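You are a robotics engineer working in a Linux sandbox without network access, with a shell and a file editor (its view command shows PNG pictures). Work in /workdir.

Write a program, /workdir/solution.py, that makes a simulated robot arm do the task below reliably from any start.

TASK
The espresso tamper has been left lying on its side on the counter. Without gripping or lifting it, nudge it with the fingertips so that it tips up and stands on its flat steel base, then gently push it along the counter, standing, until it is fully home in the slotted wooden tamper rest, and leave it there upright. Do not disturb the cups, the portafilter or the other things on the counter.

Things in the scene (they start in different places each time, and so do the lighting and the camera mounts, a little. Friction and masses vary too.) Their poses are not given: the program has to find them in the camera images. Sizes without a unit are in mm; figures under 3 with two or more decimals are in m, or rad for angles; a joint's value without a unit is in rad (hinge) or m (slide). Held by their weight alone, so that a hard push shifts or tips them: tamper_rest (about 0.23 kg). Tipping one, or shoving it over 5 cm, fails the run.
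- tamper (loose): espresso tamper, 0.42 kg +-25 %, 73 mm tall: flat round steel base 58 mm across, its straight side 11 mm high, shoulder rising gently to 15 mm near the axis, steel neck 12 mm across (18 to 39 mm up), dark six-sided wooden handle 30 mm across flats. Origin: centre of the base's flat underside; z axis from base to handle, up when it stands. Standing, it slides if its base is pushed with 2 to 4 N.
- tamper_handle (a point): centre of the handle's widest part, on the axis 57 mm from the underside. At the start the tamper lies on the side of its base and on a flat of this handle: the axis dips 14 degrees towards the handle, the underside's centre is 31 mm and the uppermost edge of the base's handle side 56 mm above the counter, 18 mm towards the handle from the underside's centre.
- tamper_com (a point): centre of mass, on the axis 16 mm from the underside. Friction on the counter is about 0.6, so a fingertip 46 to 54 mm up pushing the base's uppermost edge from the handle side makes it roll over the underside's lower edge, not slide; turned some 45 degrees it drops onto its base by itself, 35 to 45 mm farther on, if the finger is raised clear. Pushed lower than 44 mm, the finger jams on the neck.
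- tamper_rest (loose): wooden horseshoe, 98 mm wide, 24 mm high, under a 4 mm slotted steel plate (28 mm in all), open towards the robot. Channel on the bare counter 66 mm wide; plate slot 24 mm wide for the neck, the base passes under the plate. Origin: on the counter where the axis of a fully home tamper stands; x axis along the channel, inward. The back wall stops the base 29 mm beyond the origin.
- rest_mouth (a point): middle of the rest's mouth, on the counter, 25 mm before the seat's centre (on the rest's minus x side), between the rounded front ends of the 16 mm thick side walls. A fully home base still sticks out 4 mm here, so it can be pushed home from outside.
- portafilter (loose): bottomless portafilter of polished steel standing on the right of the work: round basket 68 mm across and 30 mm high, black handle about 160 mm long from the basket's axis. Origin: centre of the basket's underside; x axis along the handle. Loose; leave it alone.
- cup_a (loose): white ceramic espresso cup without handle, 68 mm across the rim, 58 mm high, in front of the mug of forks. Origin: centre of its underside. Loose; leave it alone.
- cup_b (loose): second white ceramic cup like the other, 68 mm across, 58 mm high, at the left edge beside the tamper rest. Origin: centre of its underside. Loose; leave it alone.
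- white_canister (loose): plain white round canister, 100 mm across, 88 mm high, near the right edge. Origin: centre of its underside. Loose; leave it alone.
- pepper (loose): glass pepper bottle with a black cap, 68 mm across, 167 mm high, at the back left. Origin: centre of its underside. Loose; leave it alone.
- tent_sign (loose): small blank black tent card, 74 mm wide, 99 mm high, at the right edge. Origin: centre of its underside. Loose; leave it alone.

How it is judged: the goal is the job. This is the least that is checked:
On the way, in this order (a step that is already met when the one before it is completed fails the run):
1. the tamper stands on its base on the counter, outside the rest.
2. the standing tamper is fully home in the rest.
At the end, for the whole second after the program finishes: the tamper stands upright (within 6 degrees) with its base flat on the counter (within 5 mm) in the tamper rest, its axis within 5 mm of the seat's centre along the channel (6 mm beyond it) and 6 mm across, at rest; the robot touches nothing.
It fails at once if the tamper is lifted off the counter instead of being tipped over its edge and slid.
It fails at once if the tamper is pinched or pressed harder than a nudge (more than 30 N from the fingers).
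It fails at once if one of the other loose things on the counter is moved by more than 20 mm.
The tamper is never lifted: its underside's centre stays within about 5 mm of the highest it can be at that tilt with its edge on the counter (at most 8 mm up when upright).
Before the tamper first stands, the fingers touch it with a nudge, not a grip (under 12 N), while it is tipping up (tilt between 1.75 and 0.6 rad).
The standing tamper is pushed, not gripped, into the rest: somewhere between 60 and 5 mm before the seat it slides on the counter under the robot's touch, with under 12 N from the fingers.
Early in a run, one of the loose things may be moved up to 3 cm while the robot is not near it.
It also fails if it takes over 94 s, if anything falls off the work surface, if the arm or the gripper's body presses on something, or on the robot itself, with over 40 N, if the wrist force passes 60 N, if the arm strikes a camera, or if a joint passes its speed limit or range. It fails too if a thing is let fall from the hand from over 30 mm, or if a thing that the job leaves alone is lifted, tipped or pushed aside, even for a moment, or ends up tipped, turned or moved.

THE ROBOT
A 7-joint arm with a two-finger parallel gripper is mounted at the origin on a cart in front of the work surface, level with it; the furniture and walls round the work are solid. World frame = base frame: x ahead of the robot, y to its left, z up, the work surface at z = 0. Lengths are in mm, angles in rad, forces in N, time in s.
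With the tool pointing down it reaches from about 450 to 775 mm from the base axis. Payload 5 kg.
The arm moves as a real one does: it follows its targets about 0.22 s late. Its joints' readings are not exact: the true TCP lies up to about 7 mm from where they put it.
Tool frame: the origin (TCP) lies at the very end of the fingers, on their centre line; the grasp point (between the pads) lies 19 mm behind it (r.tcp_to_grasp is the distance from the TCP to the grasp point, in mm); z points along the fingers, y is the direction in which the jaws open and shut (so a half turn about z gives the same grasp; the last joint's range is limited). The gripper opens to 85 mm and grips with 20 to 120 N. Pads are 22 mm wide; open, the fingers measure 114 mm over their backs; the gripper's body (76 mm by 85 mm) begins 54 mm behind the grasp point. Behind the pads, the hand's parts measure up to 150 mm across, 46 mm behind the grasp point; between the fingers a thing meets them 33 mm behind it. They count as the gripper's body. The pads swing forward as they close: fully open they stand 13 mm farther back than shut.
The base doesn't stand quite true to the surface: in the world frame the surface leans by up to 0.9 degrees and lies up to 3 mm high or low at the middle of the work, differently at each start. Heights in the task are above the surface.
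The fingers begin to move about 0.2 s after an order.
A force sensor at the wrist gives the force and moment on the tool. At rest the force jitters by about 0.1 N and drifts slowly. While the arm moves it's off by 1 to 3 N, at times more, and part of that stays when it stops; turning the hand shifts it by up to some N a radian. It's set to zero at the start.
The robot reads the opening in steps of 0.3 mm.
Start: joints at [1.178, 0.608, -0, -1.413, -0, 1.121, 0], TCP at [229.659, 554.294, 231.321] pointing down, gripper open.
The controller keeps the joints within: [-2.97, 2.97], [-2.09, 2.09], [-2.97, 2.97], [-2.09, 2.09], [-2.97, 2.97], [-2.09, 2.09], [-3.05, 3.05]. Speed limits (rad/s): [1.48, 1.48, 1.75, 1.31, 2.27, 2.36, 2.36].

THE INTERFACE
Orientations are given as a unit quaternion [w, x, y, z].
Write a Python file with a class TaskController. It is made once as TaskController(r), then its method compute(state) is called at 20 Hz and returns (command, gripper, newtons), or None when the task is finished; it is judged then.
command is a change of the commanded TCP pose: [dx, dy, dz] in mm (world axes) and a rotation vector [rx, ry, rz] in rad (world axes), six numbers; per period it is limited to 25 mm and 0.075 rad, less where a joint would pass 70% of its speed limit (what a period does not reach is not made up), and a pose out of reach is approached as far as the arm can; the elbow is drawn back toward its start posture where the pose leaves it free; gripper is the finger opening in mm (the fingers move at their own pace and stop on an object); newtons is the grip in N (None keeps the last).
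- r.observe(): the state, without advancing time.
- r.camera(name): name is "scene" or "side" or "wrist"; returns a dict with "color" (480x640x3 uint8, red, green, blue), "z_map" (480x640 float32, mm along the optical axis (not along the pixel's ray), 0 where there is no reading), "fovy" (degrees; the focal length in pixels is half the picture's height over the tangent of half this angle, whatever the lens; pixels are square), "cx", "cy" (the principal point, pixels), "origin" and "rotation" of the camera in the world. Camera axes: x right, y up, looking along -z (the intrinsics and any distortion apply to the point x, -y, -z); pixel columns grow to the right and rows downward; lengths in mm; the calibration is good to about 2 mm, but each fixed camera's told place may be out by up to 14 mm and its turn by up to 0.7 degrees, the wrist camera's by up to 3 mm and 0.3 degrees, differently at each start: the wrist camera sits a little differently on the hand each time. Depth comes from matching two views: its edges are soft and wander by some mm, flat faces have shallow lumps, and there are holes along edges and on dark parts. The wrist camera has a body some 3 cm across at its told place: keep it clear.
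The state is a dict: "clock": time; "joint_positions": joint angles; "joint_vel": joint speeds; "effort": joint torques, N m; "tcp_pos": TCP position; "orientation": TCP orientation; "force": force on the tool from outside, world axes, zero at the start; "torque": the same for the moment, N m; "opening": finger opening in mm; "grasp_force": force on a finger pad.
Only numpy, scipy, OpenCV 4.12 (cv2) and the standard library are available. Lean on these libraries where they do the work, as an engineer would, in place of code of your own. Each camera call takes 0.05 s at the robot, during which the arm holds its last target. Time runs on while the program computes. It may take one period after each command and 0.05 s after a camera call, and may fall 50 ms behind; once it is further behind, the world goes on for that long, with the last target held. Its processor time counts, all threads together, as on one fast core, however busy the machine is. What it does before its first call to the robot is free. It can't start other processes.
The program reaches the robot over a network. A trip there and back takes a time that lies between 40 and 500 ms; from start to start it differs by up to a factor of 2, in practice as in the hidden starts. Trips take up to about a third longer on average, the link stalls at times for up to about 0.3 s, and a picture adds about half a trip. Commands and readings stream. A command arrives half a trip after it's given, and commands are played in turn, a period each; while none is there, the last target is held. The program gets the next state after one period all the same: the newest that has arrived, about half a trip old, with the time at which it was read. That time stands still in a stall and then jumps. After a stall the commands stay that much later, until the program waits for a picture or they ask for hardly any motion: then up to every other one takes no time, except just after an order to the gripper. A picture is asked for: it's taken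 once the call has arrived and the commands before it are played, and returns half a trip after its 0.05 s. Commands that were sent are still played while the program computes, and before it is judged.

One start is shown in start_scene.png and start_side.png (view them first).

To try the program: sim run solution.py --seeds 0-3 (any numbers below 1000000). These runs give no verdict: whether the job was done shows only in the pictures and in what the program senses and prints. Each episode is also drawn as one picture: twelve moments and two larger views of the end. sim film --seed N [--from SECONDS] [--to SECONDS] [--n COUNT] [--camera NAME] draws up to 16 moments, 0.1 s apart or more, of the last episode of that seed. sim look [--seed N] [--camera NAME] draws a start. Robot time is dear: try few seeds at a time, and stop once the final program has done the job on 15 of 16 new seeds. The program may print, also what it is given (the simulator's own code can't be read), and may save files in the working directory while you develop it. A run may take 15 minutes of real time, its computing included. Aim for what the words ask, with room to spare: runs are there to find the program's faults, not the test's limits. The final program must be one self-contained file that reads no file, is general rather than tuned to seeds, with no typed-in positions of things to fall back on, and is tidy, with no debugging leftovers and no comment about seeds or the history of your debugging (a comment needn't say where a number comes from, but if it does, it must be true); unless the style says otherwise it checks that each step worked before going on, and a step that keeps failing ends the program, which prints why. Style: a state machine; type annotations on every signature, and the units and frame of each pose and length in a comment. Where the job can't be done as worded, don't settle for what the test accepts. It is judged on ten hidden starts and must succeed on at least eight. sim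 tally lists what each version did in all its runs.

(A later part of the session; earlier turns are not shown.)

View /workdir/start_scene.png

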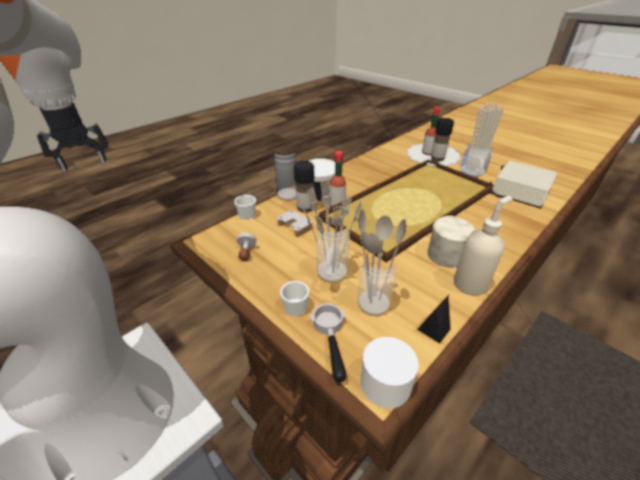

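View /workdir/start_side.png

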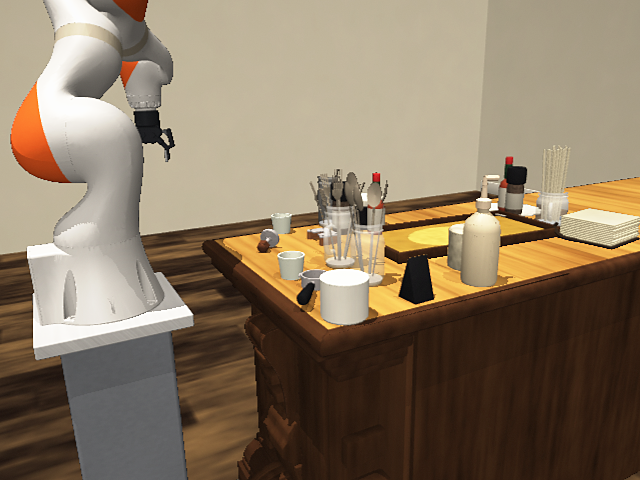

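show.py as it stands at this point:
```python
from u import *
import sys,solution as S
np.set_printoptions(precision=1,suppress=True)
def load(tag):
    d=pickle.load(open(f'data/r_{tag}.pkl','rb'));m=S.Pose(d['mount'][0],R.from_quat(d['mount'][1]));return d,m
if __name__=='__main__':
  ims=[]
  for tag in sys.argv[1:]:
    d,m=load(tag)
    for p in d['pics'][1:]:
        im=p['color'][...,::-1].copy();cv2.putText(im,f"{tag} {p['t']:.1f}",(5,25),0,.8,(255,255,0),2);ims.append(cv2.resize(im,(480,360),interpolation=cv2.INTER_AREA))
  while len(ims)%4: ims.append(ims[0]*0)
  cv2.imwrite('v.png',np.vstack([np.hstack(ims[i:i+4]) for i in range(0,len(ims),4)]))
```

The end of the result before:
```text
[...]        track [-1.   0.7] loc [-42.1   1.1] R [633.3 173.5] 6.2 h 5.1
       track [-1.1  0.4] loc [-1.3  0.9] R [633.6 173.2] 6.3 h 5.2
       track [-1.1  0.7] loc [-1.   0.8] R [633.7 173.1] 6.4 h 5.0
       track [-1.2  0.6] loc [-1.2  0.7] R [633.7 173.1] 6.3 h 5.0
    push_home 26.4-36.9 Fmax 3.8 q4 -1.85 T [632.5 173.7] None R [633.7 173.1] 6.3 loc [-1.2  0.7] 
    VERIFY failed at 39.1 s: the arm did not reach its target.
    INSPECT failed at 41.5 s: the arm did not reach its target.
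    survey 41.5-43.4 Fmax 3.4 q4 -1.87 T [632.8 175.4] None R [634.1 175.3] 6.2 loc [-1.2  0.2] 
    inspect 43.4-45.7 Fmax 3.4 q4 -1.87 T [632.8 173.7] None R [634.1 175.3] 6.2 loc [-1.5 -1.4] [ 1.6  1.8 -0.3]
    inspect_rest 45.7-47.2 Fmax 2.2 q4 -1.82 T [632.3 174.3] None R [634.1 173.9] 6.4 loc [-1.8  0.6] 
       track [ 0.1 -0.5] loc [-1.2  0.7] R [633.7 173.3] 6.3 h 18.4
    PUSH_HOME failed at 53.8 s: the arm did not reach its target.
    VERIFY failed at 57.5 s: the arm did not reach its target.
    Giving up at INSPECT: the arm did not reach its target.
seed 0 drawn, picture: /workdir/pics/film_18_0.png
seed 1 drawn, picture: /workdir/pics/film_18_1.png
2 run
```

```bash
cd /workdir; python3 show.py 82054; python3 -c "
from show import *
np.set_printoptions(precision=2,suppress=True,linewidth=170)
d,m=load(9435)
for l in d['log'][::3]:
  if 34<l[0]<42 or 49<l[0]<60: print(round(l[0],2),l[1],l[2],l[4],l[5])
d,m=load(82054)
for l in d['log'][::3]:
  if 7<l[0]<13.5 or 19<l[0]<23: print(round(l[0],2),l[1],l[2],l[3],l[4])
"
```

View /workdir/v.png

```text
34.1 [595.28 169.23   5.08] [-3.38 -0.05  0.5 ] push_home [ 0.3   0.89 -0.01 -1.62 -0.05  0.45  0.23]
34.25 [595.28 169.24   5.09] [-3.35 -0.25  0.6 ] push_home [ 0.3   0.89 -0.01 -1.62 -0.05  0.45  0.23]
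34.4 [595.33 169.2    5.08] [-3.59 -0.04  0.45] push_home [ 0.3   0.89 -0.01 -1.62 -0.05  0.45  0.23]
34.55 [595.48 169.1    4.97] [-3.57  0.35  1.25] push_home [ 0.3   0.89 -0.01 -1.62 -0.05  0.45  0.23]
34.98 [595.65 168.98   4.92] [-3.73  0.57  1.54] push_home [ 0.3   0.89 -0.01 -1.62 -0.05  0.45  0.22]
35.42 [595.65 168.99   4.93] [-3.88  0.56  1.74] push_home [ 0.3   0.89 -0.01 -1.62 -0.05  0.45  0.22]
35.57 [595.63 169.     4.92] [-3.87  0.55  1.57] push_home [ 0.3   0.89 -0.01 -1.62 -0.05  0.45  0.22]
35.72 [595.15 168.91   5.13] [-0.48  0.08  0.39] push_home [ 0.3   0.89 -0.01 -1.62 -0.05  0.45  0.22]
35.87 [591.82 168.49   6.04] [-0.48  0.5   0.16] push_home [ 0.3   0.88 -0.01 -1.63 -0.05  0.44  0.22]
36.02 [587.41 167.96   7.18] [-0.99 -0.28 -0.25] push_home [ 0.3   0.87 -0.01 -1.65 -0.04  0.43  0.22]
36.16 [585.16 167.77   9.2 ] [-0.61  0.47 -1.04] push_home [ 0.3   0.87 -0.01 -1.65 -0.04  0.43  0.22]
36.32 [584.25 167.64  16.6 ] [-0.16 -0.3  -1.27] push_home [ 0.3   0.85 -0.02 -1.66 -0.04  0.44  0.22]
36.47 [584.12 167.59  29.61] [-0.85 -0.9   0.15] push_home [ 0.3   0.83 -0.02 -1.66 -0.04  0.46  0.22]
36.62 [584.16 167.68  46.69] [-1.21  0.02 -0.38] push_home [ 0.3   0.79 -0.01 -1.67 -0.04  0.49  0.22]
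36.77 [584.21 167.67  65.28] [0.56 0.57 0.18] push_home [ 0.3   0.76 -0.01 -1.67 -0.04  0.53  0.22]
36.92 [584.25 167.66  82.55] [-1.51 -0.42  0.24] verify [ 0.3   0.73 -0.01 -1.66 -0.04  0.56  0.21]
37.07 [584.22 167.69  95.49] [-0.91 -0.11  0.25] verify [ 0.3   0.71 -0.01 -1.66 -0.04  0.58  0.21]
37.22 [580.69 167.25 103.03] [ 1.73 -0.33 -0.06] verify [ 0.31  0.69 -0.02 -1.68 -0.04  0.58  0.21]
37.37 [565.69 165.63 109.5 ] [-1.15  2.09  0.83] verify [ 0.32  0.64 -0.03 -1.75 -0.05  0.53  0.23]
37.52 [555.36 164.53 113.12] [-0.73 -0.04  0.66] verify [ 0.34  0.61 -0.04 -1.8  -0.05  0.49  0.24]
37.67 [551.73 164.06 114.28] [-0.53  0.1  -0.  ] verify [ 0.34  0.6  -0.04 -1.82 -0.05  0.47  0.25]
37.82 [550.62 163.95 114.61] [-0.54  0.04 -0.05] verify [ 0.34  0.6  -0.04 -1.83 -0.05  0.47  0.25]
37.97 [550.33 163.9  114.72] [-0.54  0.15 -0.04] verify [ 0.34  0.59 -0.04 -1.83 -0.05  0.47  0.25]
38.12 [550.24 163.88 114.74] [-0.44  0.03  0.15] verify [ 0.34  0.59 -0.04 -1.83 -0.05  0.47  0.25]
38.27 [550.22 163.89 114.77] [-0.53  0.03  0.05] verify [ 0.34  0.59 -0.04 -1.83 -0.05  0.47  0.25]
38.41 [550.21 163.9  114.77] [-0.25  0.14  0.1 ] verify [ 0.34  0.59 -0.04 -1.83 -0.05  0.47  0.25]
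38.57 [550.2  163.87 114.74] [-0.28 -0.16  0.06] verify [ 0.34  0.59 -0.04 -1.83 -0.05  0.47  0.25]
38.71 [550.2  163.87 114.75] [-0.34  0.15 -0.23] verify [ 0.34  0.59 -0.04 -1.83 -0.05  0.47  0.25]
38.87 [550.18 163.85 114.74] [-0.36  0.24 -0.19] verify [ 0.34  0.59 -0.04 -1.83 -0.05  0.47  0.25]
39.02 [550.17 163.89 114.71] [-0.37  0.14 -0.12] verify [ 0.34  0.59 -0.04 -1.83 -0.05  0.47  0.25]
39.17 [550.18 163.87 114.73] [-0.46  0.19 -0.2 ] inspect [ 0.34  0.59 -0.04 -1.83 -0.05  0.47  0.25]
39.32 [550.2  163.89 114.76] [-0.3   0.02 -0.06] inspect [ 0.34  0.59 -0.04 -1.83 -0.05  0.47  0.25]
39.46 [551.33 164.02 114.3 ] [-2.21  1.12 -0.23] inspect [ 0.34  0.6  -0.04 -1.81 -0.05  0.48  0.24]
39.62 [559.56 165.03 111.59] [-0.57 -1.09  0.21] inspect [ 0.32  0.64 -0.02 -1.73 -0.04  0.59  0.22]
39.76 [569.62 166.36 108.54] [0.81 1.1  1.62] inspect [ 0.3   0.69 -0.01 -1.63 -0.02  0.71  0.2 ]
39.85 [573.72 166.89 107.36] [-0.3   0.19  0.07] inspect [ 0.29  0.72  0.   -1.58 -0.02  0.76  0.19]
40.07 [576.84 167.39 106.57] [-0.22 -0.29 -0.12] inspect [ 0.28  0.74  0.   -1.54 -0.01  0.81  0.18]
40.21 [577.29 167.42 106.51] [-0.71  0.25  0.33] inspect [ 0.28  0.74  0.01 -1.54 -0.01  0.82  0.18]
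40.37 [577.43 167.51 106.49] [-0.7  -0.16  0.09] inspect [ 0.28  0.74  0.01 -1.53 -0.01  0.82  0.18]
40.52 [577.44 167.52 106.47] [-0.67  0.12  0.04] inspect [ 0.28  0.74  0.   -1.53 -0.01  0.82  0.18]
40.66 [577.49 167.48 106.5 ] [-0.61 -0.13  0.06] inspect [ 0.28  0.74  0.   -1.53 -0.01  0.82  0.18]
40.82 [577.45 167.47 106.45] [-0.7   0.06  0.31] inspect [ 0.28  0.74  0.   -1.53 -0.01  0.82  0.18]
40.97 [577.47 167.47 106.47] [-0.71  0.07  0.16] inspect [ 0.28  0.74  0.   -1.53 -0.01  0.82  0.18]
41.12 [577.46 167.5  106.45] [-0.38  0.1   0.26] inspect [ 0.28  0.74  0.   -1.53 -0.01  0.82  0.18]
41.27 [577.49 167.45 106.47] [-0.61  0.12  0.31] inspect [ 0.28  0.74  0.   -1.53 -0.01  0.82  0.18]
41.41 [577.47 167.48 106.48] [-0.47  0.03  0.13] inspect [ 0.28  0.74  0.   -1.53 -0.01  0.82  0.18]
41.57 [577.47 167.46 106.47] [-0.6   0.14  0.43] survey [ 0.28  0.74  0.   -1.53 -0.01  0.82  0.18]
41.72 [577.5  167.48 106.49] [-0.68  0.07  0.32] survey [ 0.28  0.74  0.   -1.53 -0.01  0.82  0.18]
41.87 [576.73 167.75 107.54] [ 0.05 -0.77 -0.4 ] survey [ 0.28  0.74  0.   -1.54 -0.01  0.82  0.18]
49.06 [582.07 168.67  22.96] [-0.18 -0.57  0.31] push_home [ 0.33  0.84 -0.05 -1.67  0.02  0.45  0.17]
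49.21 [582.05 168.67  19.6 ] [-0.46 -0.33  0.02] push_home [ 0.33  0.84 -0.05 -1.67  0.02  0.44  0.18]
49.36 [582.07 168.62  18.56] [-0.44 -0.02  0.04] push_home [ 0.33  0.84 -0.05 -1.67  0.02  0.44  0.18]
49.5 [582.08 168.66  18.28] [-0.37 -0.06  0.15] push_home [ 0.33  0.84 -0.05 -1.67  0.02  0.44  0.18]
49.66 [582.05 168.67  18.18] [-0.56 -0.11  0.18] push_home [ 0.33  0.85 -0.05 -1.67  0.01  0.44  0.18]
49.81 [582.06 168.69  18.17] [-0.38 -0.24  0.24] push_home [ 0.33  0.85 -0.05 -1.67  0.01  0.44  0.18]
49.96 [582.06 168.66  18.18] [-0.61 -0.04  0.2 ] push_home [ 0.33  0.85 -0.05 -1.67  0.01  0.44  0.18]
50.11 [582.08 168.66  18.18] [-0.37 -0.14  0.19] push_home [ 0.33  0.84 -0.05 -1.67  0.01  0.44  0.18]
50.26 [582.08 168.63  18.17] [-0.37 -0.33  0.4 ] push_home [ 0.33  0.84 -0.04 -1.67  0.01  0.44  0.18]
50.41 [582.08 168.67  18.18] [-0.36 -0.23  0.31] push_home [ 0.33  0.84 -0.04 -1.67  0.01  0.44  0.19]
50.85 [582.06 168.63  18.58] [-0.22 -0.04  0.35] push_home [ 0.33  0.84 -0.04 -1.67  0.    0.44  0.19]
51.0 [582.08 168.66  18.56] [-0.31 -0.21  0.39] push_home [ 0.33  0.85 -0.04 -1.67  0.    0.44  0.19]
51.15 [582.74 168.67  17.28] [-1.23 -0.03  0.47] push_home [ 0.33  0.85 -0.04 -1.66  0.    0.44  0.19]
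51.3 [584.6  168.77  13.06] [-0.8   0.89 -0.21] push_home [ 0.32  0.86 -0.04 -1.66  0.    0.44  0.19]
51.44 [586.57 168.79   8.62] [-0.73  0.08  0.31] push_home [ 0.32  0.87 -0.04 -1.65 -0.    0.43  0.19]
51.6 [588.57 168.95   6.19] [-0.98  0.    0.28] push_home [ 0.32  0.88 -0.04 -1.64 -0.    0.43  0.19]
51.75 [591.35 169.2    5.48] [-0.33  0.29  0.36] push_home [ 0.32  0.88 -0.04 -1.63 -0.    0.44  0.19]
51.9 [593.34 169.35   5.28] [-0.58 -0.2   0.47] push_home [ 0.32  0.89 -0.04 -1.63 -0.    0.44  0.19]
52.05 [594.58 169.19   5.2 ] [-0.74  0.03  0.18] push_home [ 0.32  0.89 -0.04 -1.62 -0.    0.44  0.19]
52.2 [595.12 169.01   5.15] [-0.59 -0.11  0.01] push_home [ 0.32  0.89 -0.04 -1.62 -0.01  0.44  0.19]
52.35 [595.29 169.01   5.15] [-0.89 -0.05  0.21] push_home [ 0.32  0.89 -0.03 -1.62 -0.01  0.44  0.19]
52.49 [595.37 168.99   5.17] [-1.05 -0.16  0.2 ] push_home [ 0.31  0.89 -0.03 -1.62 -0.01  0.44  0.19]
52.65 [595.38 168.96   5.15] [-1.12 -0.17  0.26] push_home [ 0.31  0.89 -0.03 -1.62 -0.01  0.44  0.19]
52.79 [595.35 168.98   5.15] [-1.16 -0.15  0.2 ] push_home [ 0.31  0.89 -0.03 -1.62 -0.01  0.44  0.19]
52.95 [595.35 168.96   5.15] [-0.95 -0.15  0.21] push_home [ 0.31  0.89 -0.03 -1.62 -0.01  0.44  0.19]
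53.1 [595.36 168.98   5.14] [-1.06 -0.26  0.27] push_home [ 0.31  0.89 -0.03 -1.62 -0.01  0.44  0.19]
53.25 [595.39 168.96   5.18] [-1.12  0.14  0.46] push_home [ 0.31  0.89 -0.03 -1.62 -0.01  0.44  0.19]
53.4 [595.33 168.98   5.14] [-1.2   0.03  0.31] push_home [ 0.31  0.89 -0.03 -1.62 -0.01  0.44  0.19]
53.54 [595.37 168.97   5.16] [-1.06 -0.05  0.28] push_home [ 0.31  0.89 -0.03 -1.62 -0.01  0.44  0.19]
53.7 [595.37 168.98   5.16] [-1.04 -0.18  0.54] push_home [ 0.31  0.89 -0.03 -1.62 -0.01  0.44  0.19]
53.85 [595.38 168.99   5.17] [-1.   -0.01  0.23] push_home [ 0.31  0.89 -0.03 -1.62 -0.01  0.44  0.19]
54.0 [595.35 169.     5.15] [-0.98 -0.05  0.37] push_home [ 0.31  0.89 -0.03 -1.62 -0.01  0.44  0.19]
54.15 [594.81 168.97   5.3 ] [-0.19 -0.32 -0.04] push_home [ 0.31  0.89 -0.03 -1.62 -0.01  0.44  0.2 ]
54.3 [591.52 168.55   6.11] [-0.37 -0.12  0.83] push_home [ 0.31  0.88 -0.03 -1.63 -0.01  0.44  0.2 ]
54.44 [587.21 168.07   7.24] [-0.58 -0.19  0.39] push_home [ 0.32  0.87 -0.03 -1.65 -0.01  0.43  0.2 ]
54.6 [584.59 167.8    9.56] [-0.92 -0.31 -0.59] push_home [ 0.32  0.87 -0.03 -1.66 -0.01  0.43  0.2 ]
54.74 [583.77 167.68  16.19] [ 0.05 -0.19 -0.56] push_home [ 0.32  0.85 -0.03 -1.66 -0.01  0.44  0.2 ]
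54.9 [583.61 167.64  29.75] [-0.84 -1.18 -0.52] push_home [ 0.32  0.83 -0.03 -1.67 -0.02  0.46  0.2 ]
55.05 [583.66 167.69  46.81] [-0.89  0.09  0.19] push_home [ 0.32  0.79 -0.03 -1.67 -0.02  0.49  0.2 ]
55.2 [583.69 167.72  65.34] [-0.71 -0.23  0.07] push_home [ 0.32  0.76 -0.03 -1.67 -0.02  0.53  0.2 ]
55.35 [583.75 167.75  82.6 ] [ 0.18 -0.06  1.05] verify [ 0.32  0.73 -0.03 -1.67 -0.02  0.56  0.2 ]
55.49 [583.7  167.68  94.95] [-0.49 -0.46  0.56] verify [ 0.32  0.71 -0.03 -1.67 -0.02  0.58  0.2 ]
55.65 [580.2  167.29 103.01] [ 1.35 -0.13 -0.16] verify [ 0.32  0.68 -0.03 -1.68 -0.02  0.58  0.2 ]
55.79 [566.22 165.84 109.23] [-1.2  -1.5   0.56] verify [ 0.34  0.64 -0.04 -1.75 -0.03  0.53  0.22]
55.94 [555.49 164.69 113.04] [-1.22  0.48 -0.15] verify [ 0.35  0.61 -0.05 -1.8  -0.03  0.49  0.23]
56.1 [551.57 164.24 114.32] [-0.58 -0.19  0.26] verify [ 0.35  0.6  -0.05 -1.82 -0.04  0.47  0.23]
56.25 [550.49 164.11 114.67] [-0.37 -0.12  0.02] verify [ 0.35  0.6  -0.05 -1.83 -0.04  0.47  0.24]
56.4 [550.18 164.08 114.78] [-0.51  0.22  0.21] verify [ 0.35  0.59 -0.05 -1.83 -0.04  0.47  0.24]
56.54 [550.1  164.05 114.78] [-0.46  0.08  0.08] verify [ 0.35  0.59 -0.05 -1.83 -0.04  0.47  0.24]
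56.7 [550.08 164.08 114.82] [-0.41  0.1   0.15] verify [ 0.35  0.59 -0.05 -1.83 -0.04  0.47  0.24]
56.85 [550.04 164.04 114.79] [-0.56  0.17  0.05] verify [ 0.35  0.59 -0.05 -1.83 -0.04  0.47  0.24]
57.0 [550.05 164.06 114.83] [-0.32 -0.01  0.02] verify [ 0.35  0.59 -0.05 -1.83 -0.04  0.47  0.24]
57.15 [550.08 164.04 114.8 ] [-0.35  0.09  0.12] verify [ 0.35  0.59 -0.05 -1.83 -0.04  0.47  0.24]
57.3 [550.07 164.03 114.83] [-0.34  0.07  0.22] verify [ 0.35  0.59 -0.05 -1.83 -0.04  0.47  0.24]
57.45 [550.02 164.05 114.78] [-0.33 -0.    0.08] verify [ 0.35  0.59 -0.05 -1.83 -0.04  0.47  0.24]
7.03 [470.07 282.65  78.21] [ 0.62 -0.5  -0.24] 0.0 tip
7.17 [471.12 283.14  72.9 ] [0.09 0.31 0.52] 0.0 tip
7.33 [471.48 283.25  66.98] [ 1.04 -0.06  0.16] 0.0 tip
7.47 [471.51 283.32  60.31] [ 0.35  0.14 -0.01] 0.0 tip
7.62 [471.53 283.33  54.24] [ 0.22  0.01 -0.82] 0.0 tip
7.78 [471.51 283.31  50.46] [ 0.48  0.13 -0.28] 0.0 tip
7.92 [471.51 283.31  49.09] [0.52 0.23 0.27] 0.0 tip
8.07 [471.53 283.31  48.66] [0.72 0.14 0.05] 0.0 tip
8.22 [471.56 283.32  48.54] [ 0.58 -0.22  0.21] 0.0 tip
8.38 [471.77 283.48  48.5 ] [ 0.49 -0.36 -0.09] 0.0 tip
8.53 [472.65 283.79  48.51] [ 0.4   0.06 -0.02] 0.0 tip
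8.68 [473.89 284.36  48.5 ] [ 0.33 -0.49 -0.3 ] 0.0 tip
8.82 [475.75 285.15  48.48] [ 0.24 -0.07 -0.54] 0.0 tip
8.97 [478.09 286.18  48.49] [ 0.18 -0.94  0.4 ] 0.0 tip
9.12 [480.77 287.35  48.48] [-0.83 -0.86  1.26] 0.6047255590419809 tip
9.28 [483.9  288.68  48.5 ] [-0.66 -0.59  1.28] 0.5352377089593574 tip
9.43 [487.2  290.14  48.47] [-0.55 -0.49  1.31] 0.5032324099113339 tip
9.58 [490.96 291.74  48.48] [-0.58 -0.8   1.23] 0.6942444549531501 tip
9.72 [493.93 293.05  48.51] [-1.12 -0.96  0.94] 0.7716345165954408 tip
9.88 [497.47 294.57  48.5 ] [-0.8  -0.99  1.33] 0.6898890921456768 tip
10.03 [500.84 296.04  48.52] [-0.61  0.09  0.26] 0.5557862387558998 tip
10.18 [504.55 297.62  48.49] [-0.1   0.05 -0.14] 0.23490543897423777 tip
10.32 [507.76 299.01  48.48] [ 0.29 -0.45  0.11] 0.1385816608392787 tip
10.48 [511.1  300.45  48.46] [ 0.63 -0.23  0.07] 0.06405656109564006 tip
10.62 [513.81 301.63  48.48] [ 0.64 -0.51  0.24] 0.007821674062142847 tip
10.78 [516.26 302.69  48.47] [-0.05 -0.52  0.29] 0.0 tip
10.93 [518.36 303.62  48.52] [ 1.12 -0.23 -0.13] 0.27466305367653376 tip
11.07 [519.81 304.27  48.53] [ 0.94  0.13 -0.29] 0.3802804027873208 tip
11.23 [520.77 304.63  48.61] [ 0.91  0.28 -0.33] 0.3753576296094252 tip
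11.38 [521.52 304.98  49.49] [ 0.72 -0.43 -1.03] 0.3876066717202775 tip
11.53 [522.98 305.61  51.91] [ 0.78 -0.21 -0.76] 0.37702677422203124 tip
11.68 [524.52 306.27  54.65] [ 0.99 -0.5  -0.31] 0.3998537830193527 tip
11.83 [525.89 306.87  57.1 ] [ 1.1  -0.11 -0.81] 0.4195226216688752 tip
11.97 [526.44 307.09  58.64] [ 1.61 -0.33 -1.15] 0.4230682230263483 tip
12.12 [526.73 307.23  61.4 ] [ 1.7  -0.21 -0.3 ] 0.35670363341375855 tip
12.28 [527.07 307.4   66.05] [ 0.97  0.83 -0.53] 0.3862814083277044 tip
12.43 [527.5  307.55  72.25] [ 0.84  0.82 -0.5 ] 0.3970525871591235 tip
12.58 [527.97 307.75  79.83] [ 0.01 -0.07  0.03] 0.2763530798256397 tip
12.72 [528.29 307.91  86.81] [ 0.36 -0.26  0.21] 0.0 tip
12.88 [528.7  308.08  93.69] [ 0.08 -0.03  0.07] 0.0 tip
13.03 [529.05 308.21  99.31] [ 0.74 -1.   -0.02] 0.0 inspect
13.18 [528.95 308.21 103.02] [1.33 0.55 0.31] 0.0 inspect
13.33 [519.08 303.97 104.35] [1.53 0.09 0.08] 0.0 inspect
13.48 [503.06 297.03 104.86] [-1.45  0.1   0.04] 0.0 inspect
19.13 [511.09 351.77  18.78] [ 0.2  -1.37  0.69] 0.0 line_up
19.28 [511.57 350.78  15.  ] [-0.33 -0.95  0.09] 0.0 line_up
19.43 [512.24 349.25   9.67] [ 0.11 -0.89  0.  ] 0.0 line_up
19.58 [512.92 348.     6.52] [ 0.75 -0.71 -0.02] 0.0 line_up
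19.74 [514.31 345.8    5.39] [-0.1  -1.1   0.39] 0.0 line_up
19.89 [515.55 343.95   5.13] [-0.01 -1.21  0.19] 0.0 line_up
20.04 [516.26 342.77   5.03] [ 0.04 -0.97  0.36] 0.0 line_up
20.19 [517.   341.35   4.99] [-1.34  1.71  0.77] 1.2800410520503647 line_up
20.33 [518.1  339.15   5.01] [-1.2   1.61  0.43] 1.3099581147616846 line_up
20.48 [519.69 335.89   4.99] [-1.4   1.63  0.58] 1.3742934607944335 line_up
20.63 [521.76 331.75   5.02] [-0.92  1.39  0.16] 1.4173152437297176 line_up
20.78 [524.16 326.84   5.02] [-1.96  1.52  0.96] 1.476502451628221 line_up
20.93 [526.85 321.34   5.02] [-1.59  1.65  0.39] 1.5323671380610904 line_up
21.08 [529.8  315.31   5.01] [-0.89  1.57  1.21] 1.5928185371194559 line_up
21.23 [532.96 308.89   5.02] [-0.27  2.07  1.51] 1.6747145467979863 line_up
21.39 [536.43 301.82   5.02] [-1.68  2.84  1.53] 1.7550653338548727 line_up
21.54 [539.8  294.95   5.04] [-2.19  2.83  2.28] 1.8457230890453502 line_up
21.69 [543.18 288.04   5.05] [-2.01  2.97  2.48] 1.9319598093534296 line_up
21.83 [546.35 281.61   5.05] [-0.59  3.27  2.67] 2.0188420678277907 line_up
21.98 [549.58 274.99   5.06] [-2.19  2.93  2.8 ] 2.1143944227151223 line_up
22.14 [552.82 268.33   5.06] [-1.2   3.4   2.85] 2.2113811495546543 line_up
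22.29 [555.7  262.49   5.09] [-1.97  3.46  3.21] 2.3000410943859606 line_up
22.43 [558.15 257.47   5.08] [-1.69  3.94  3.52] 2.3505951717015705 line_up
22.58 [560.43 252.83   5.1 ] [-2.17  3.45  3.76] 2.4268747724272544 line_up
22.73 [562.31 248.94   5.08] [-2.28  3.68  4.43] 2.499091002428031 line_up
22.89 [563.81 245.87   5.09] [-1.47  4.21  3.77] 2.484290025968221 line_up
```

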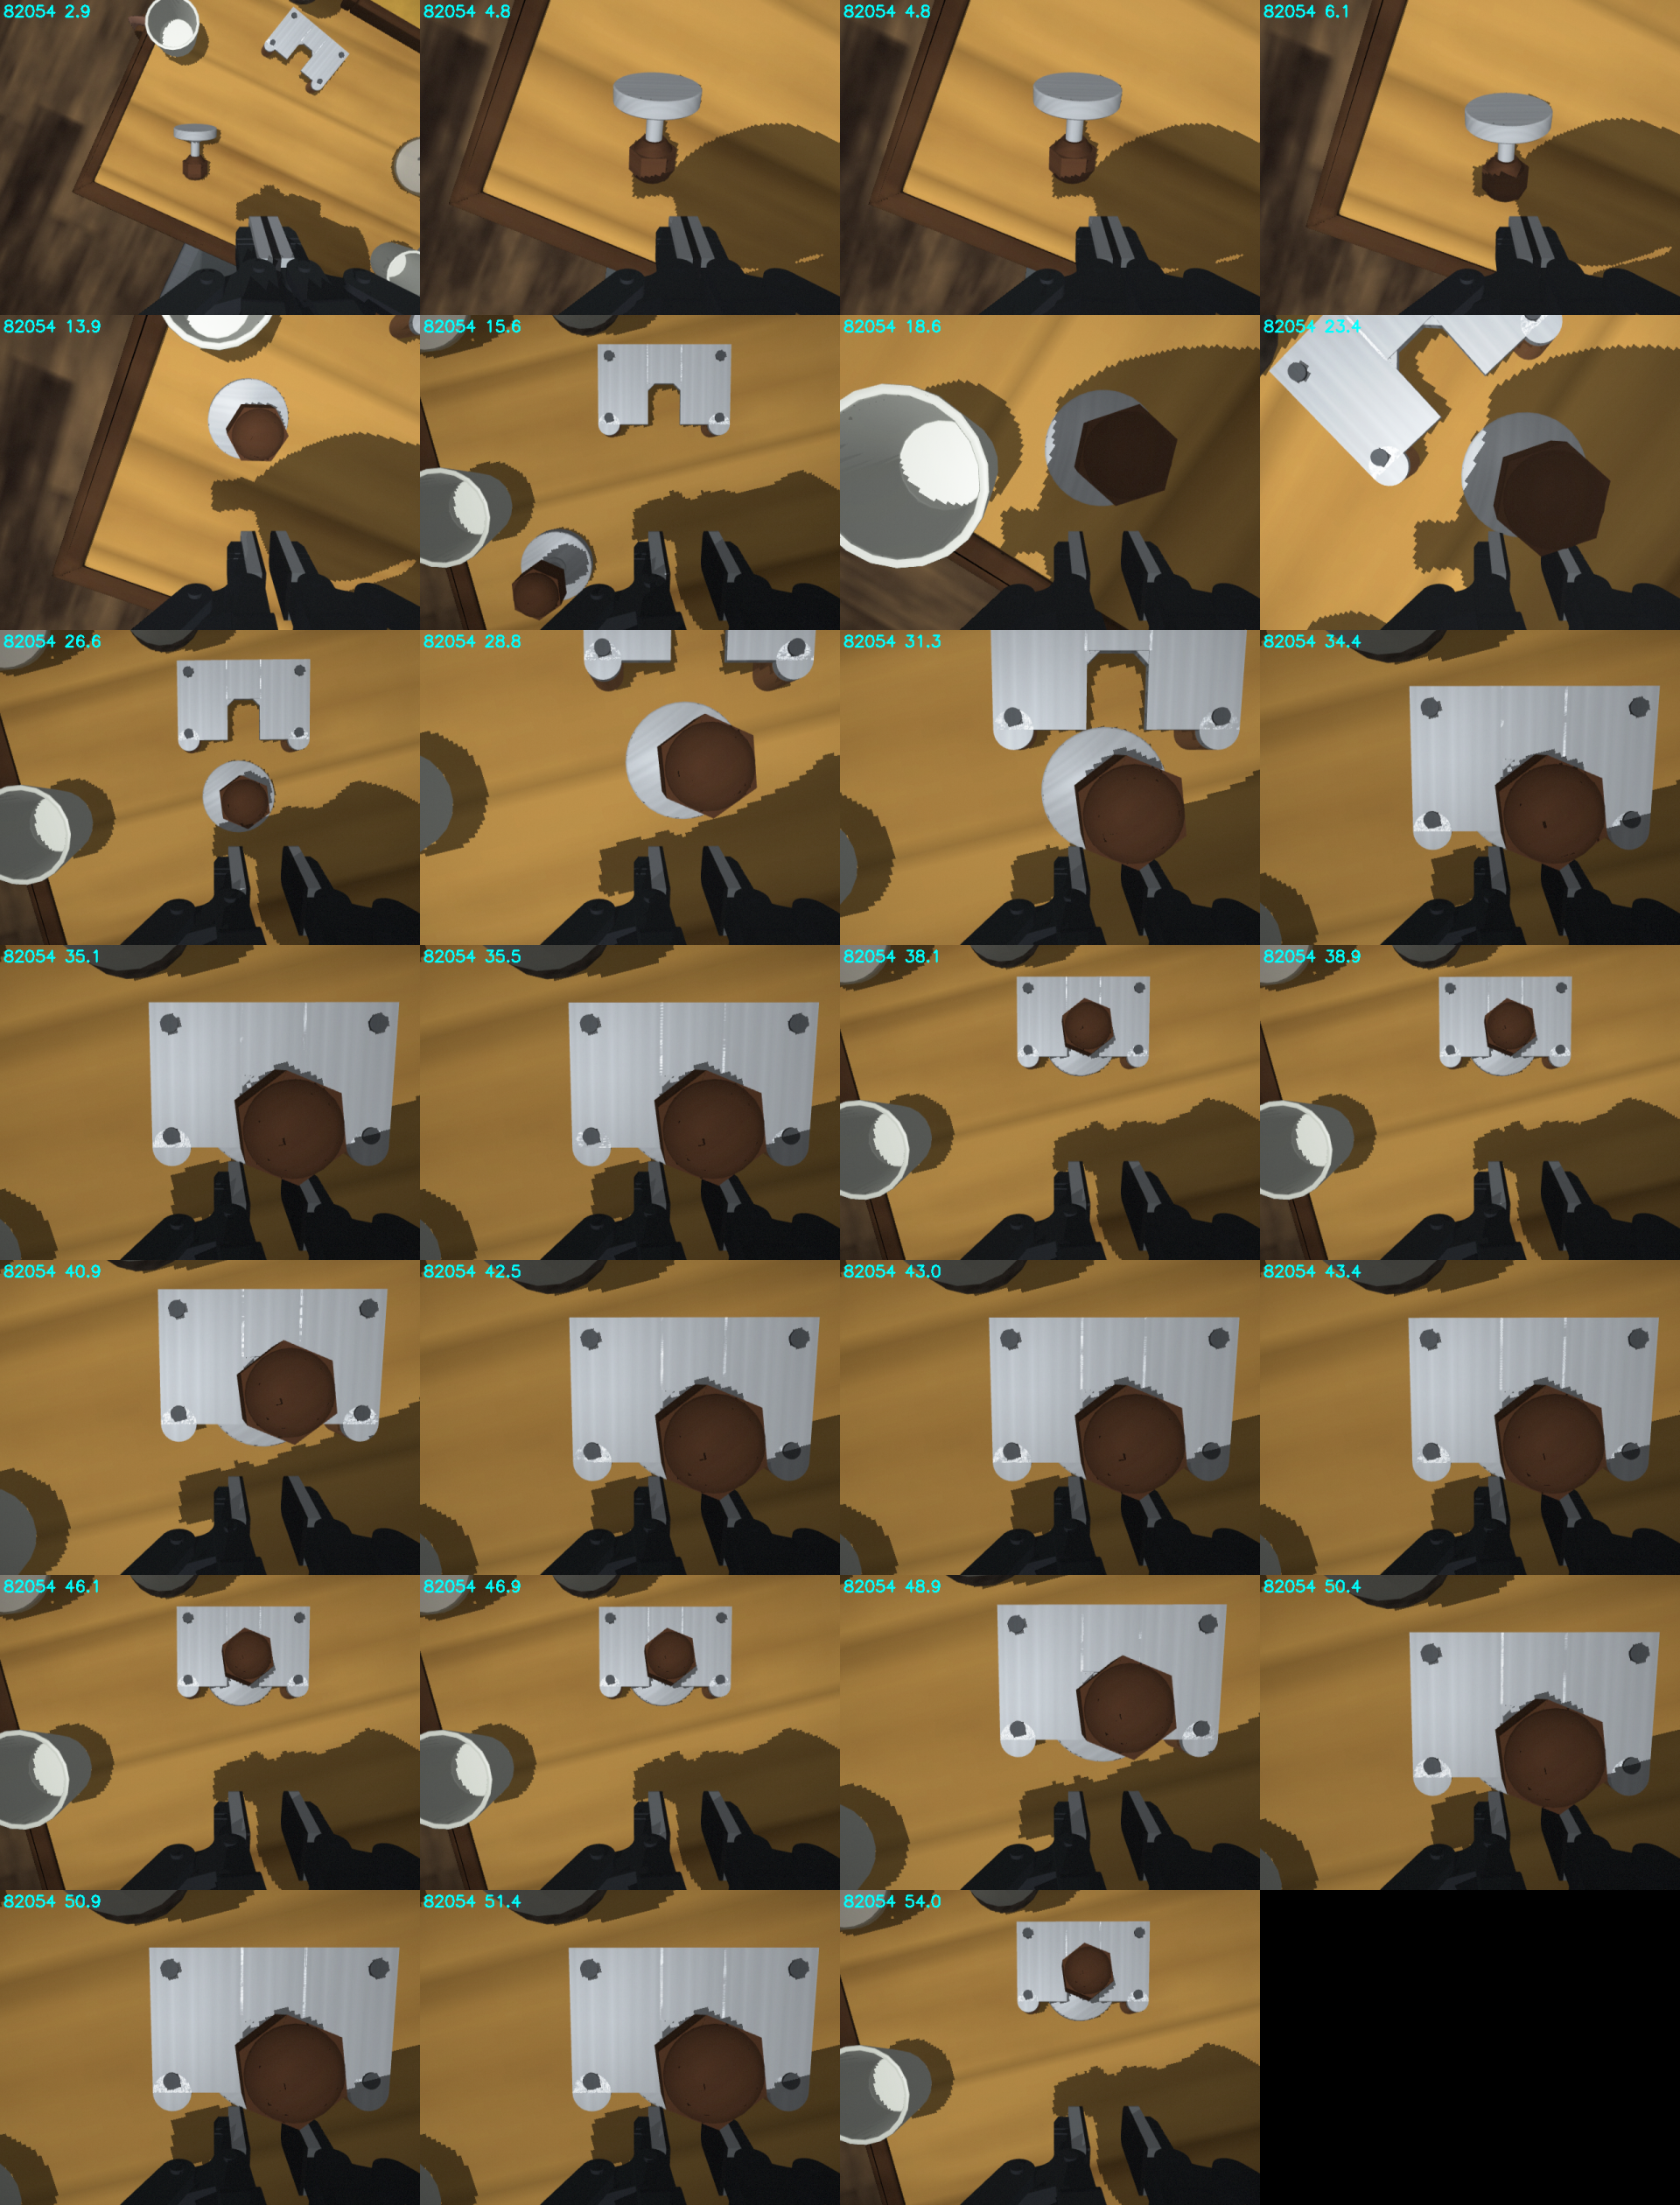

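```bash
cd /workdir; cat > sil.py <<'E'
from show import *
from scipy.optimize import least_squares
from scipy.spatial import ConvexHull
def sil(v,T,r):
    "independent tamper position from the base's colour outline"
    st=cv2.morphologyEx(v.grey.astype('u1'),cv2.MORPH_OPEN,np.ones((3,3)))>0
    px=np.argwhere(st&S.grown(~st,3)&v.valid&~S.grown(v.heights>19,9))
    px2=np.argwhere(~st&S.grown(st,3)&v.valid&~S.grown(v.heights>19,9)); px=np.vstack([px,px2])
    a,b=v.at_height(px,0.),v.at_height(px,11.)
    def res(c,a,b):
        d=b-a;t=np.clip(((c-a)*d).sum(1)/(d*d).sum(1),0,1);return np.linalg.norm(a+t[:,None]*d-c,axis=1)-29
    k=abs(res(T.xy,a,b))<3
    if k.sum()<30: return None
    f=least_squares(res,T.xy,args=(a[k],b[k]),loss='cauchy',f_scale=.3)
    return f.x,k.sum(),np.median(abs(f.fun))
if __name__=='__main__':
 for tag in sys.argv[1:]:
  d,m=load(tag);r=T=None
  for p in d['pics'][1:]:
    v=S.View(p,m,d['err']);r=S.find_rest(v,r) or r
    T=S.find_tamper(v) or S.track_standing_tamper(v,T.xy) or S.track_standing_tamper(v,r.on_axis(-50)) or S.track_standing_tamper(v,r.xy) or T
    if T.standing:
        o=sil(v,T,r);print(tag,round(p['t'],1),'camz',p['origin'][2].round(),r.local(T.xy),o and (r.local(o[0]),o[1],round(o[2],2)))
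E
python3 sil.py 82054 9435
```

```text
82054 13.9 camz 256.0 [-130.    85.4] (array([-130.5,   84.8]), np.int64(377), np.float64(0.29))
82054 15.6 camz 281.0 [-130.2   85. ] (array([-131.1,   85.9]), np.int64(283), np.float64(0.36))
82054 18.6 camz 183.0 [-131.7   86. ] (array([-132.3,   85.9]), np.int64(737), np.float64(0.2))
82054 23.4 camz 167.0 [-59.8   2.7] (array([-60.4,   2.7]), np.int64(688), np.float64(0.19))
82054 26.6 camz 281.0 [-60.2   3.4] (array([-60.5,   2.6]), np.int64(440), np.float64(0.35))
82054 28.8 camz 181.0 [-61.    2.3] (array([-61. ,   1.7]), np.int64(544), np.float64(0.2))
82054 31.3 camz 168.0 [-43.    1.8] (array([-43.6,   1.4]), np.int64(575), np.float64(0.19))
82054 34.4 camz 168.0 [-3.1  0.7] None
82054 35.1 camz 168.0 [-1.7  0.6] None
82054 35.5 camz 168.0 [-1.6  0.7] None
82054 38.1 camz 281.0 [-2.3  0.2] (array([-1.6,  0.1]), np.int64(253), np.float64(0.35))
82054 38.9 camz 281.0 [-2.6  0.3] (array([-1.5,  0.1]), np.int64(176), np.float64(0.36))
82054 40.9 camz 182.0 [-1.9  0.6] (array([-1.9,  0.3]), np.int64(157), np.float64(0.19))
82054 42.5 camz 168.0 [-1.6  0.7] None
82054 43.0 camz 168.0 [-1.6  0.6] None
82054 43.4 camz 168.0 [-1.4  0.7] None
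82054 46.1 camz 281.0 [-2.1  0.4] (array([-1.4, -0.1]), np.int64(150), np.float64(0.35))
82054 46.9 camz 281.0 [-2.4  0.1] (array([-1.5,  0. ]), np.int64(141), np.float64(0.36))
82054 48.9 camz 182.0 [-1.7  0.5] (array([-1.6,  0.3]), np.int64(126), np.float64(0.21))
82054 50.4 camz 168.0 [-1.4  0.5] None
82054 50.9 camz 168.0 [-1.5  0.6] None
82054 51.4 camz 168.0 [-1.4  0.4] None
82054 54.0 camz 281.0 [-2.   0.3] (array([-1.4,  0. ]), np.int64(201), np.float64(0.35))
9435 14.9 camz 251.0 [-107.4   45.5] (array([-108.2,   45.2]), np.int64(441), np.float64(0.31))
9435 16.4 camz 277.0 [-106.8   46.9] (array([-107.9,   47. ]), np.int64(346), np.float64(0.36))
9435 19.4 camz 177.0 [-108.2   48.3] (array([-108.8,   48.1]), np.int64(640), np.float64(0.2))
9435 23.0 camz 162.0 [-59.    1.3] (array([-59.8,   1.2]), np.int64(562), np.float64(0.19))
9435 26.4 camz 276.0 [-59.6   1.3] (array([-59.9,   1. ]), np.int64(364), np.float64(0.33))
9435 28.5 camz 177.0 [-60.4   0.9] (array([-60.4,   0.6]), np.int64(556), np.float64(0.2))
9435 30.8 camz 163.0 [-42.3   0.9] (array([-42.7,   0.5]), np.int64(478), np.float64(0.19))
9435 33.8 camz 163.0 [-20.4   0.4] None
9435 34.5 camz 163.0 [-1.1  0.7] None
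9435 35.1 camz 163.0 [-1.2  0.7] None
9435 43.4 camz 482.0 [-1.2  0.2] (array([-0.3,  0. ]), np.int64(134), np.float64(0.6))
9435 45.7 camz 251.0 [-1.1  0.6] (array([-1.1,  0.7]), np.int64(112), np.float64(0.34))
9435 47.2 camz 276.0 [-1.8  0.6] (array([-1.1,  0.4]), np.int64(218), np.float64(0.34))
9435 50.5 camz 177.0 [-1.2  0.7] (array([-1.3,  0.4]), np.int64(107), np.float64(0.2))
```

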